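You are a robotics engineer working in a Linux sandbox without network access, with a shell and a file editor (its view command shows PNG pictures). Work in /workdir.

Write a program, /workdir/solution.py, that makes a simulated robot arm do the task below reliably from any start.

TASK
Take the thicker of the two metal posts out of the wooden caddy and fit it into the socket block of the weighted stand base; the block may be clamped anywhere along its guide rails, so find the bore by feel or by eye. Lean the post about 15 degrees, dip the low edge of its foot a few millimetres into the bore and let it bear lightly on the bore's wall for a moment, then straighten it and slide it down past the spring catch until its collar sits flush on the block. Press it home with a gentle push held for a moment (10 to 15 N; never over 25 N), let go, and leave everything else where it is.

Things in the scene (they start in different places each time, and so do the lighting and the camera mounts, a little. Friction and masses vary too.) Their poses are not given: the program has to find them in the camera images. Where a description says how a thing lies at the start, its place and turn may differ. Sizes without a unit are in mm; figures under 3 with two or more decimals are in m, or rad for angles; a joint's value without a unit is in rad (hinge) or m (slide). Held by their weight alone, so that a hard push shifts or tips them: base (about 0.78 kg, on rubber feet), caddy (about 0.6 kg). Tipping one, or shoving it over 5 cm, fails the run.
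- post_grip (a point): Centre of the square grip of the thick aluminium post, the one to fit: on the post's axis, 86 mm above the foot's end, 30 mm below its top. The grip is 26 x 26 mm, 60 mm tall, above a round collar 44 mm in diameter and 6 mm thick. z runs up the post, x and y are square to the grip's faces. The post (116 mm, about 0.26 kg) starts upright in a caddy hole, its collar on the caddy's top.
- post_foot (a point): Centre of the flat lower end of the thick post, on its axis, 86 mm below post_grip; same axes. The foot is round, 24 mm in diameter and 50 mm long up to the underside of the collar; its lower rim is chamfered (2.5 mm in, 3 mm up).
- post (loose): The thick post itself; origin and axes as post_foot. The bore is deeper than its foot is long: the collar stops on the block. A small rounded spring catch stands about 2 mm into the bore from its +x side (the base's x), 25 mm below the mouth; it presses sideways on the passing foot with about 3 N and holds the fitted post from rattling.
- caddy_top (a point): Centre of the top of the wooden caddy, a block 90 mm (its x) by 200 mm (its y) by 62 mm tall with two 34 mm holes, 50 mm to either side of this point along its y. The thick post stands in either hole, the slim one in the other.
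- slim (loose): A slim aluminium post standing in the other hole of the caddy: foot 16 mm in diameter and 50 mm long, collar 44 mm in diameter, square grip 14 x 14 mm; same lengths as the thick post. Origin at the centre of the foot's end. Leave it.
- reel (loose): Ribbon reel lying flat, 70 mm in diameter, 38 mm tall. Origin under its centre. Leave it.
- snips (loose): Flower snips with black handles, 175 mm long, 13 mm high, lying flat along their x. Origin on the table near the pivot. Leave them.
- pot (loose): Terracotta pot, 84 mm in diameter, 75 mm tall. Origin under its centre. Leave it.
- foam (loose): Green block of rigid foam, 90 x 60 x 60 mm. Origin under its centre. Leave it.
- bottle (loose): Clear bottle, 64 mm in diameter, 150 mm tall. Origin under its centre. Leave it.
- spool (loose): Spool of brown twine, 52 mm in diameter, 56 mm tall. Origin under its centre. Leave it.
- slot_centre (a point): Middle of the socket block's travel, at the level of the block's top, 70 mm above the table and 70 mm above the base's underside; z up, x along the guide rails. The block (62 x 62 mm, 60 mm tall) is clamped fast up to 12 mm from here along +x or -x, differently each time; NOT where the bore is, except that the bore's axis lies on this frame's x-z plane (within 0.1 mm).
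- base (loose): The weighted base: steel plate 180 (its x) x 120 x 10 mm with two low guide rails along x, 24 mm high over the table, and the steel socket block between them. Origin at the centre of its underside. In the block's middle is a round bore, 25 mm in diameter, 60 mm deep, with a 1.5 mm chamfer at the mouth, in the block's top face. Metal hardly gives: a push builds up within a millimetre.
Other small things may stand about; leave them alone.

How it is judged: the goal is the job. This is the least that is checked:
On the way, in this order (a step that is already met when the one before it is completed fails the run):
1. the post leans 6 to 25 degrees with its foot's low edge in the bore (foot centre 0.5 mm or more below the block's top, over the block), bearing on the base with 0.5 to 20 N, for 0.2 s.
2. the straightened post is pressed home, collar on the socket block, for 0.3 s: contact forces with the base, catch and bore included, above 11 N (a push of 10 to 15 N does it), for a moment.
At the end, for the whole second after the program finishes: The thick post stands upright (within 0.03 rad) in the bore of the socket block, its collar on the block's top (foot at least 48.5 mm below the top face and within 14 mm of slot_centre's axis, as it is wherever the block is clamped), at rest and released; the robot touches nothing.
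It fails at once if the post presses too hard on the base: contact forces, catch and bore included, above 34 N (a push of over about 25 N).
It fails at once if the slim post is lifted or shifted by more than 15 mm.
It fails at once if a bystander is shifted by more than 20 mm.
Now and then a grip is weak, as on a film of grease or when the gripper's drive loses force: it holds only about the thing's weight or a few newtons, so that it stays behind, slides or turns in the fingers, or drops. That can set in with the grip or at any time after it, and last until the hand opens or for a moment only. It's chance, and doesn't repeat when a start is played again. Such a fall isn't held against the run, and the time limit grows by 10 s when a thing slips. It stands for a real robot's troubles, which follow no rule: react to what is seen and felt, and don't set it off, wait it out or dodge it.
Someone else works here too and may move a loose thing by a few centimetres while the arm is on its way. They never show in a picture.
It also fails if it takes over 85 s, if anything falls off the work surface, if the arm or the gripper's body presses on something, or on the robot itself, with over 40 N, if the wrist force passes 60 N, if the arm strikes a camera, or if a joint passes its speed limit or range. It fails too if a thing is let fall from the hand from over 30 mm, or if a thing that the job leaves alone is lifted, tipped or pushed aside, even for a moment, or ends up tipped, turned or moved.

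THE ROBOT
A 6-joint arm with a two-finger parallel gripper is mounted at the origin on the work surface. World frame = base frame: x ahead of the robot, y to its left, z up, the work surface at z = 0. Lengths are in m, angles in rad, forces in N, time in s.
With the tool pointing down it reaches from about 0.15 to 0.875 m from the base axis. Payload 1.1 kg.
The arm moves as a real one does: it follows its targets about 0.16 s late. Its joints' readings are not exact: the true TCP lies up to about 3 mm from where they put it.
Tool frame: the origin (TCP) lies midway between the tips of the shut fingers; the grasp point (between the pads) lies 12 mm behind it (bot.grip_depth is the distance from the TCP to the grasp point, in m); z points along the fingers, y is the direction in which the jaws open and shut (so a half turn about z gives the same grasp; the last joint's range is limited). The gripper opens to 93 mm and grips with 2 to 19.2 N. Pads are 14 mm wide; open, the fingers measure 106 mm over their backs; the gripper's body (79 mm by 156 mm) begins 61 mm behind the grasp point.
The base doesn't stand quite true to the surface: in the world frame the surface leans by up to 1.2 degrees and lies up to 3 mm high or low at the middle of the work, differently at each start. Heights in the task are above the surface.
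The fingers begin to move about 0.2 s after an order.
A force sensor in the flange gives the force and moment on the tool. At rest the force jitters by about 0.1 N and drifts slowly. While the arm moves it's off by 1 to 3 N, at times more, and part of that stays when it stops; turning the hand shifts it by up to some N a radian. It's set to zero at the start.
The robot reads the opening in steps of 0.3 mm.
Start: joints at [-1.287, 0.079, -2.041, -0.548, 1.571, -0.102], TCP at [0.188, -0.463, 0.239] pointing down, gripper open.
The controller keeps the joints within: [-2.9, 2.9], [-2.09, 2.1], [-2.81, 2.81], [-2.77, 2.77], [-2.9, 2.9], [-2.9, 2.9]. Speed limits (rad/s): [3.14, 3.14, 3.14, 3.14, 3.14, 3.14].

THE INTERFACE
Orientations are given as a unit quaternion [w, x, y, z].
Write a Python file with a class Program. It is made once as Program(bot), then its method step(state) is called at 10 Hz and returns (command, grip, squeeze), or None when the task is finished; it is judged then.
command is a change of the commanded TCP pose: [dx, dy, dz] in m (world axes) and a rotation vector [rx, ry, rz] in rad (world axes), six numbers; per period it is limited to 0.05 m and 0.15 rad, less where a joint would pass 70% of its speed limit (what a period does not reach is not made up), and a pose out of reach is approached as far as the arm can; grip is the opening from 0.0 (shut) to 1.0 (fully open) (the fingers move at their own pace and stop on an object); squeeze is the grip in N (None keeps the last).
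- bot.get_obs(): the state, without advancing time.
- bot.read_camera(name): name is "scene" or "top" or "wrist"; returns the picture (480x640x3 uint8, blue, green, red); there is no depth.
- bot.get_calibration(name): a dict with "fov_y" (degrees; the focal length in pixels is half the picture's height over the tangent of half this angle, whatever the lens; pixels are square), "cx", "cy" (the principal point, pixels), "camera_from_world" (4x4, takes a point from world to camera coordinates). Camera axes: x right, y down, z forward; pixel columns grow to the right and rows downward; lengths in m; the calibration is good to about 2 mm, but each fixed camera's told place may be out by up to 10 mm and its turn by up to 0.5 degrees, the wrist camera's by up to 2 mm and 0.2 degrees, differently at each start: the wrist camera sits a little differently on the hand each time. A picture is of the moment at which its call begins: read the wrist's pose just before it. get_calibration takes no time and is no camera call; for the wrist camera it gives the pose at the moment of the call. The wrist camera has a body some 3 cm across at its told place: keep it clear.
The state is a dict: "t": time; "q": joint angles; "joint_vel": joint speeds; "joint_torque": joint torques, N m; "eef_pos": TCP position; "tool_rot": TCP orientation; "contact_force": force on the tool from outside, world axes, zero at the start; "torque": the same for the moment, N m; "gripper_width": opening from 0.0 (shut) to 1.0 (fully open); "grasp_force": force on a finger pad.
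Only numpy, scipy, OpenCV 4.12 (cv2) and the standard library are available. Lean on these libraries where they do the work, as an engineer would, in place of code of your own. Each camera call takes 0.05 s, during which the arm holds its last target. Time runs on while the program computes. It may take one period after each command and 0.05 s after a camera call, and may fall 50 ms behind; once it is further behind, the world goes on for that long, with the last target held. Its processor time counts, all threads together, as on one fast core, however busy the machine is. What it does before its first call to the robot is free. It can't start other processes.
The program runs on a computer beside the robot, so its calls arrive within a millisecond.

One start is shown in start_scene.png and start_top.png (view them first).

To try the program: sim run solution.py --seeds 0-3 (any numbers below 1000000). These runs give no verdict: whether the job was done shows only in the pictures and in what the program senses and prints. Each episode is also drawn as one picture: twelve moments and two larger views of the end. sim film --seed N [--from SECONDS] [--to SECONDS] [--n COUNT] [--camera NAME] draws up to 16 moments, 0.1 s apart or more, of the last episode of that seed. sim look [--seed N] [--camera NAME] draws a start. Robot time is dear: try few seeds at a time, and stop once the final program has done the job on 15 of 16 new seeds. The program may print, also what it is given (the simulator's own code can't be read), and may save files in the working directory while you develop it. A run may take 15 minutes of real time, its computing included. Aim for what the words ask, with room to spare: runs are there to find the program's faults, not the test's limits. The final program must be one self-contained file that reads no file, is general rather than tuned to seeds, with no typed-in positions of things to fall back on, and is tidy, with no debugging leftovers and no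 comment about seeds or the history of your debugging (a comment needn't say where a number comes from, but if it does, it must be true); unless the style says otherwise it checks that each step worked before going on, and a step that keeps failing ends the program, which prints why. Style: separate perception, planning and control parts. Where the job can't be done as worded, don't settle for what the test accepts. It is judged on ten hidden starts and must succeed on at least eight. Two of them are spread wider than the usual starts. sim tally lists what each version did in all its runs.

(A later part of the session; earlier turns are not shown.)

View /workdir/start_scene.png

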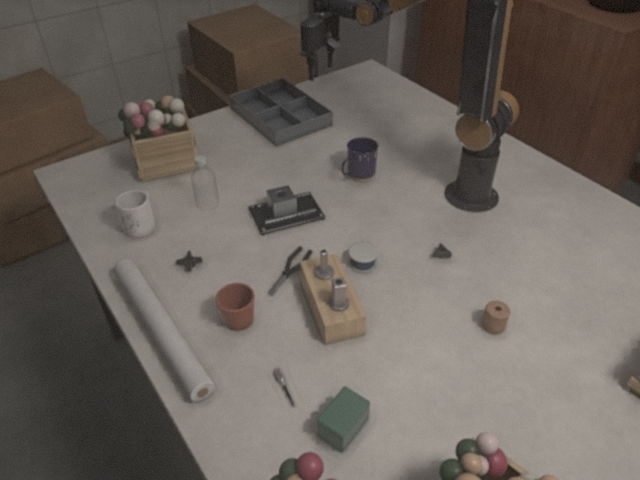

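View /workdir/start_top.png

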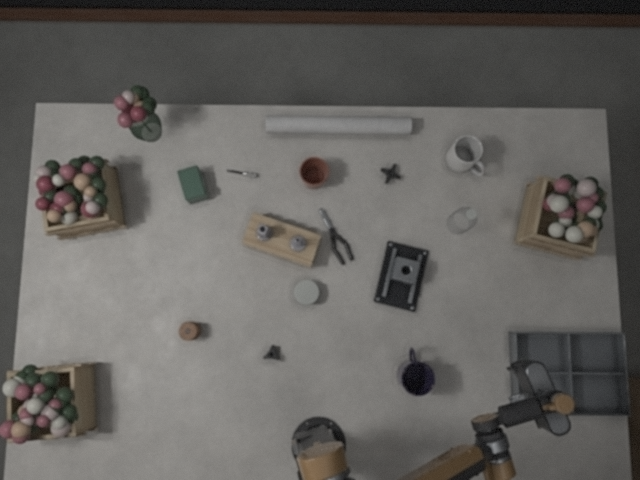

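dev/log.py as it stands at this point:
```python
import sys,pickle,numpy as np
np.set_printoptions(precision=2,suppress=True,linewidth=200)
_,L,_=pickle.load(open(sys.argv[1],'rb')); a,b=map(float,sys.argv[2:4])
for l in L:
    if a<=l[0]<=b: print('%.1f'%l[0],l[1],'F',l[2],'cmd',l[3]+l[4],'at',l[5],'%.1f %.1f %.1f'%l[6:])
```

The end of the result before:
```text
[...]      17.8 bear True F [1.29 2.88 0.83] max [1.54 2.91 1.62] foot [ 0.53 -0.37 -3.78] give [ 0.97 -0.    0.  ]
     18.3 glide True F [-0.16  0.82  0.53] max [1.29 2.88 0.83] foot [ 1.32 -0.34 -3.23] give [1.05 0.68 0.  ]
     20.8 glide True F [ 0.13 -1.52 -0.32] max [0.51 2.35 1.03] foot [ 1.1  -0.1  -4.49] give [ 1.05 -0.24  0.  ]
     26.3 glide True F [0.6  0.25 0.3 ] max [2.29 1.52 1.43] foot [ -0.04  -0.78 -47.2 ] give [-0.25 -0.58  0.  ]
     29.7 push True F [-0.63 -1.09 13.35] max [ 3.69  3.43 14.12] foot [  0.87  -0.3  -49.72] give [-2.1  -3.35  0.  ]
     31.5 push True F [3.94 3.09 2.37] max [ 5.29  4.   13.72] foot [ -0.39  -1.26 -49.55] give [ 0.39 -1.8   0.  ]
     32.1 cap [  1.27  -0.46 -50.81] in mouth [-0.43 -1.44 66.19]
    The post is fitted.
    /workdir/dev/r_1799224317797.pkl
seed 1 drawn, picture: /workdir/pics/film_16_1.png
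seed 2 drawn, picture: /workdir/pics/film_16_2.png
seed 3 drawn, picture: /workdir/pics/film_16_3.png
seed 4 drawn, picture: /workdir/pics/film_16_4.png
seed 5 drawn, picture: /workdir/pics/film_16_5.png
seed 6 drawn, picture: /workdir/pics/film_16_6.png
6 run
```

View /workdir/pics/film_16_5.png

```bash
cd /workdir; python3 dev/log.py dev/r_1799224317277.pkl 27.3 32; python3 dev/log.py dev/r_1799224317277.pkl 15.5 19.6
```

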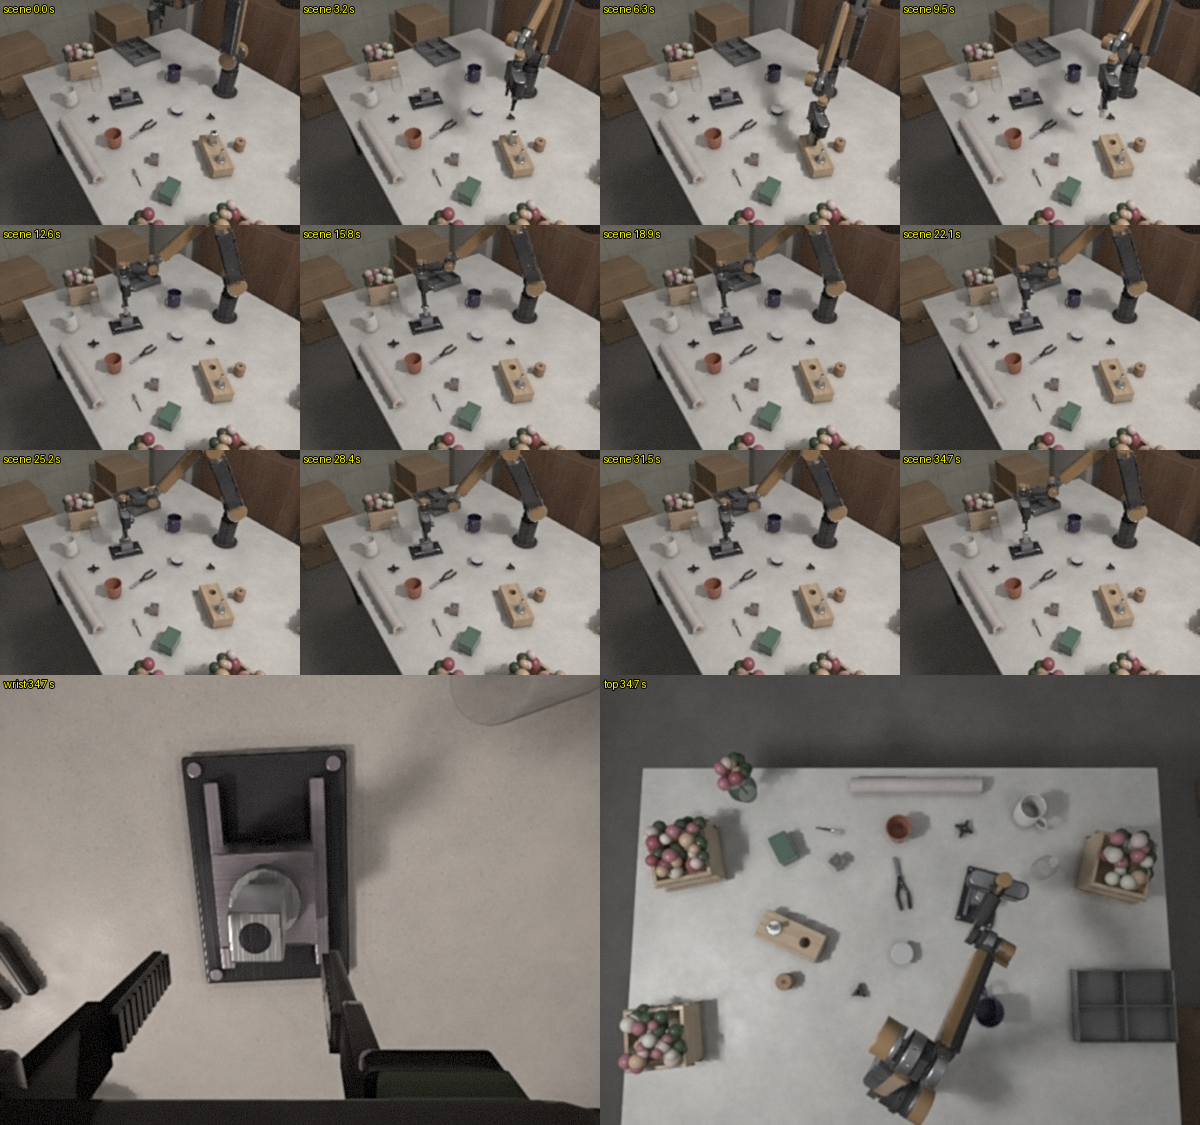

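```text
27.3 glide F [-0.52 -0.75  0.9 ] cmd [  0.54   0.07 -47.7 ] at [  0.63  -0.05 -45.67] 0.0 19.0 26.0
27.4 glide F [-0.31 -1.    0.93] cmd [  0.54   0.07 -48.  ] at [  0.59  -0.08 -46.5 ] 0.0 19.0 26.0
27.5 push F [-0.41 -0.9   1.06] cmd [  0.54   0.04 -48.5 ] at [  0.58  -0.08 -47.28] 0.0 19.0 26.0
27.6 push F [-0.22 -0.88  0.64] cmd [  0.54   0.03 -49.  ] at [  0.56  -0.08 -47.84] 0.0 19.0 26.0
27.7 push F [-0.53 -0.93  0.76] cmd [  0.54   0.01 -49.5 ] at [  0.56  -0.08 -48.27] 0.0 19.0 26.0
27.8 push F [-0.36 -0.98  0.48] cmd [  0.54  -0.01 -50.  ] at [  0.54  -0.09 -48.77] 0.0 19.0 26.0
27.9 push F [-0.5  -1.17  0.73] cmd [  0.54  -0.03 -50.5 ] at [  0.53  -0.07 -49.3 ] 0.0 19.0 26.0
28.0 push F [-2.77 -0.51  4.47] cmd [  0.54  -0.06 -50.97] at [  0.74  -0.09 -49.42] 0.0 19.0 26.0
28.1 push F [-3.24 -0.01  6.22] cmd [  0.37  -0.06 -51.15] at [  1.08  -0.09 -49.47] 0.0 19.0 26.0
28.2 push F [-5.23  0.31  8.93] cmd [  0.17  -0.06 -51.33] at [  1.36  -0.16 -49.52] 0.0 19.0 26.0
28.3 push F [-5.07  0.3   9.6 ] cmd [ -0.2   -0.06 -51.51] at [  1.4   -0.16 -49.54] 0.0 19.0 26.0
28.4 push F [-4.72  0.11 10.07] cmd [ -0.55  -0.06 -51.69] at [  1.45  -0.19 -49.53] 0.0 19.0 26.0
28.5 push F [-4.34 -0.07 10.49] cmd [ -0.87  -0.06 -51.85] at [  1.44  -0.18 -49.58] 0.0 19.0 26.0
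28.6 push F [-3.81 -0.03 10.78] cmd [ -1.16  -0.06 -52.  ] at [  1.47  -0.2  -49.59] 0.0 19.0 26.0
28.7 push F [-3.53 -0.   11.18] cmd [ -1.41  -0.06 -52.13] at [  1.5   -0.2  -49.61] 0.0 19.0 26.0
28.8 push F [-3.25 -0.16 11.67] cmd [ -1.63  -0.06 -52.24] at [  1.54  -0.21 -49.6 ] 0.0 19.0 26.0
28.9 push F [-2.98 -0.23 11.83] cmd [ -1.84  -0.06 -52.34] at [  1.54  -0.19 -49.64] 0.0 19.0 26.0
29.0 push F [-2.8  -0.11 12.16] cmd [ -2.02  -0.06 -52.42] at [  1.56  -0.22 -49.63] 0.0 19.0 26.0
29.1 push F [-2.63 -0.53 12.31] cmd [ -2.19  -0.06 -52.5 ] at [  1.57  -0.21 -49.64] 0.0 19.0 26.0
29.2 push F [-2.04 -0.13 12.74] cmd [ -2.34  -0.06 -52.55] at [  1.62  -0.25 -49.62] 0.0 19.0 26.0
29.3 push F [-2.23 -0.45 13.07] cmd [ -2.45  -0.06 -52.59] at [  1.64  -0.22 -49.61] 0.0 19.0 26.0
29.4 push F [-1.92 -0.28 13.28] cmd [ -2.57  -0.06 -52.61] at [  1.62  -0.22 -49.64] 0.0 19.0 26.0
29.5 push F [-1.58 -0.24 13.26] cmd [ -2.67  -0.06 -52.64] at [  1.65  -0.23 -49.63] 0.0 19.0 26.0
29.6 push F [-1.75 -0.8  13.44] cmd [ -2.74  -0.06 -52.66] at [  1.66  -0.22 -49.62] 0.0 19.0 26.0
29.7 push F [-1.59 -0.61 13.84] cmd [ -2.82  -0.07 -52.65] at [  1.66  -0.23 -49.65] 0.0 19.0 26.0
29.8 push F [-1.78 -0.61 13.79] cmd [ -2.89  -0.07 -52.65] at [  1.65  -0.22 -49.67] 0.0 19.0 26.0
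29.9 push F [-1.32 -0.72 13.84] cmd [ -2.98  -0.07 -52.65] at [  1.67  -0.22 -49.66] 0.0 19.0 26.0
30.0 push F [-0.98 -0.78 13.87] cmd [ -3.03  -0.07 -52.45] at [  1.66  -0.24 -49.65] 0.0 19.0 26.0
30.1 push F [-0.82 -0.59 12.95] cmd [ -3.05  -0.08 -52.25] at [  1.58  -0.22 -49.62] 0.0 19.0 26.0
30.2 push F [-0.28 -0.71 12.3 ] cmd [ -3.06  -0.08 -52.05] at [  1.49  -0.18 -49.62] 0.0 19.0 26.0
30.3 push F [-0.51 -0.56 11.77] cmd [ -3.06  -0.08 -51.85] at [  1.36  -0.14 -49.62] 0.0 19.0 26.0
30.4 push F [-0.55 -0.65 11.23] cmd [ -3.06  -0.08 -51.65] at [  1.18  -0.13 -49.63] 0.0 19.0 26.0
30.5 push F [-0.3  -0.59 10.72] cmd [ -3.06  -0.08 -51.45] at [  1.01  -0.09 -49.62] 0.0 19.0 26.0
30.6 push F [ 0.05 -0.94 10.28] cmd [ -3.06  -0.08 -51.25] at [  0.86  -0.09 -49.59] 0.0 19.0 26.0
30.7 push F [ 0.99 -1.33  8.91] cmd [ -3.06  -0.1  -51.05] at [  0.74  -0.08 -49.59] 0.0 19.0 26.0
30.8 push F [ 2.01 -1.42  7.87] cmd [ -3.04  -0.15 -50.85] at [  0.69  -0.07 -49.58] 0.0 19.0 26.0
30.9 push F [ 4.74 -2.35  6.34] cmd [ -2.93  -0.21 -50.66] at [  0.53  -0.03 -49.55] 0.0 19.0 26.0
31.0 push F [ 6.74 -2.05  5.  ] cmd [ -2.61  -0.34 -50.54] at [  0.28  -0.06 -49.5 ] 0.0 19.0 26.0
31.1 push F [ 7.24 -1.65  5.13] cmd [ -2.21  -0.45 -50.4 ] at [  0.23  -0.08 -49.49] 0.0 19.0 26.0
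31.2 push F [ 6.8  -1.51  5.48] cmd [ -1.81  -0.52 -50.25] at [  0.2   -0.03 -49.5 ] 0.0 19.0 26.0
31.3 push F [ 6.49 -1.4   5.04] cmd [ -1.41  -0.59 -50.13] at [  0.13  -0.05 -49.53] 0.0 19.0 26.0
31.4 push F [ 5.87 -1.36  4.09] cmd [ -1.01  -0.65 -50.05] at [  0.09  -0.05 -49.52] 0.0 19.0 26.0
15.5 glide F [-0.11 -0.22 -0.39] cmd [-0.    1.44  2.85] at [0.24 1.29 4.59] 15.0 19.0 26.0
15.6 glide F [-0.24 -0.15 -0.08] cmd [-0.    1.44  2.21] at [0.12 1.29 3.85] 15.0 19.0 26.0
15.7 glide F [-0.02 -0.39 -0.22] cmd [-0.    1.43  1.58] at [0.07 1.3  3.18] 15.0 19.0 26.0
15.8 glide F [-0.09 -0.18  0.25] cmd [-0.    1.43  0.94] at [0.02 1.32 2.54] 15.0 19.0 26.0
15.9 glide F [-0.46 -0.13  0.13] cmd [-0.    1.43  0.31] at [0.01 1.3  1.88] 15.0 19.0 26.0
16.0 glide F [-0.12 -0.3   0.08] cmd [-0.    1.42 -0.33] at [-0.01  1.29  1.23] 15.0 19.0 26.0
16.1 glide F [-0.35 -0.08  0.15] cmd [-0.    1.42 -0.96] at [-0.02  1.28  0.58] 15.0 19.0 26.0
16.2 glide F [ 0.22 -0.39  0.43] cmd [-0.    1.41 -1.6 ] at [ 0.04  1.26 -0.  ] 15.0 19.0 26.0
16.3 glide F [ 0.73 -0.    0.21] cmd [-0.    1.41 -2.23] at [ 0.2   1.29 -0.49] 15.0 19.0 26.0
16.4 glide F [ 0.79 -0.03  0.46] cmd [ 0.    1.4  -2.87] at [ 0.33  1.31 -1.02] 15.0 19.0 26.0
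16.5 glide F [1.58 0.36 0.86] cmd [ 0.01  1.4  -3.5 ] at [ 0.44  1.29 -1.56] 15.0 19.0 26.0
16.6 glide F [1.77 0.01 1.04] cmd [ 0.08  1.4  -3.5 ] at [ 0.57  1.23 -2.07] 15.0 19.0 26.0
16.7 glide F [2.14 0.52 0.61] cmd [ 0.17  1.4  -3.5 ] at [ 0.53  1.22 -2.76] 15.0 19.0 26.0
16.8 glide F [ 2.06 -0.48  1.19] cmd [ 0.28  1.4  -3.5 ] at [ 0.51  1.24 -3.2 ] 15.0 19.0 26.0
16.9 bear F [1.9  0.09 1.14] cmd [ 0.39  1.26 -3.5 ] at [ 0.48  1.22 -3.32] 15.0 19.0 26.0
17.1 bear F [2.27 0.01 1.15] cmd [ 0.49  1.11 -3.5 ] at [ 0.41  1.18 -3.5 ] 15.0 19.0 26.0
17.2 bear F [2.43 0.1  1.45] cmd [ 0.61  0.96 -3.5 ] at [ 0.39  1.17 -3.61] 15.0 19.0 26.0
17.3 bear F [2.58 0.39 1.25] cmd [ 0.75  0.84 -3.5 ] at [ 0.34  1.16 -3.74] 15.0 19.0 26.0
17.4 bear F [2.37 0.49 1.25] cmd [ 0.9   0.71 -3.5 ] at [ 0.32  1.19 -3.87] 15.0 19.0 26.0
17.5 bear F [1.87 0.53 0.85] cmd [ 1.03  0.6  -3.5 ] at [ 0.39  1.15 -3.91] 15.0 19.0 26.0
17.6 bear F [1.64 0.78 0.8 ] cmd [ 1.13  0.49 -3.5 ] at [ 0.47  1.1  -3.98] 15.0 19.0 26.0
17.7 bear F [1.21 0.93 0.64] cmd [ 1.2  0.4 -3.5] at [ 0.54  1.06 -4.01] 15.0 19.0 26.0
17.8 bear F [1.06 1.01 0.08] cmd [ 1.24  0.31 -3.5 ] at [ 0.63  1.   -4.03] 15.0 19.1 26.0
17.9 bear F [ 0.65  1.01 -0.08] cmd [ 1.27  0.22 -3.5 ] at [ 0.7   0.98 -4.04] 15.0 19.1 26.0
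18.0 bear F [ 0.4   1.18 -0.1 ] cmd [ 1.27  0.14 -3.5 ] at [ 0.75  0.91 -4.03] 15.0 19.1 26.0
18.1 bear F [0.31 1.39 0.16] cmd [ 1.27  0.07 -3.5 ] at [ 0.83  0.86 -3.97] 15.0 19.1 26.0
18.2 bear F [0.05 1.28 0.15] cmd [ 1.27  0.   -3.5 ] at [ 0.93  0.8  -3.88] 15.0 19.1 26.0
18.3 bear F [0.08 2.23 0.47] cmd [ 1.27  0.66 -3.5 ] at [ 1.01  0.66 -3.81] 15.0 19.1 26.0
18.4 bear F [-0.06  2.41  0.11] cmd [ 1.27  0.66 -3.5 ] at [ 1.07  0.58 -3.76] 15.0 19.1 26.0
18.5 bear F [0.16 2.53 0.32] cmd [ 1.27  0.66 -3.5 ] at [ 1.05  0.61 -3.78] 15.0 19.1 26.0
18.6 bear F [0.33 2.54 0.41] cmd [ 1.27  0.66 -3.5 ] at [ 1.06  0.6  -3.76] 15.0 19.1 26.0
18.7 bear F [0.02 2.24 0.48] cmd [ 1.27  0.64 -3.5 ] at [ 1.06  0.58 -3.74] 15.0 19.1 26.0
18.8 bear F [0.1  2.17 0.43] cmd [ 1.27  0.62 -3.5 ] at [ 1.1   0.59 -3.74] 15.0 19.1 26.0
18.9 bear F [-0.14  2.4   0.44] cmd [ 1.27  0.62 -3.5 ] at [ 1.14  0.57 -3.72] 15.0 19.1 26.0
19.0 glide F [-0.26  2.77  0.4 ] cmd [ 1.27  0.64 -3.5 ] at [ 1.18  0.55 -3.7 ] 15.0 19.1 26.0
19.1 glide F [-0.44  2.58  0.51] cmd [ 1.27  0.82 -3.5 ] at [ 1.2   0.55 -3.68] 15.0 19.1 26.0
19.2 glide F [-0.37  2.59  0.89] cmd [ 1.27  0.98 -3.5 ] at [ 1.25  0.52 -3.66] 15.0 19.1 26.0
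19.3 glide F [-0.29  2.31  0.44] cmd [ 1.27  1.15 -3.5 ] at [ 1.27  0.52 -3.67] 15.0 19.1 26.0
19.4 glide F [-0.5   2.76  0.62] cmd [ 1.27  1.3  -3.5 ] at [ 1.3   0.51 -3.66] 15.0 19.1 26.0
19.5 glide F [-0.15  2.53  0.4 ] cmd [ 1.27  1.46 -3.5 ] at [ 1.34  0.53 -3.63] 14.9 19.1 26.0
19.6 glide F [-0.16  1.86  0.79] cmd [ 1.27  1.59 -3.52] at [ 1.39  0.54 -3.65] 14.7 19.1 26.0
```

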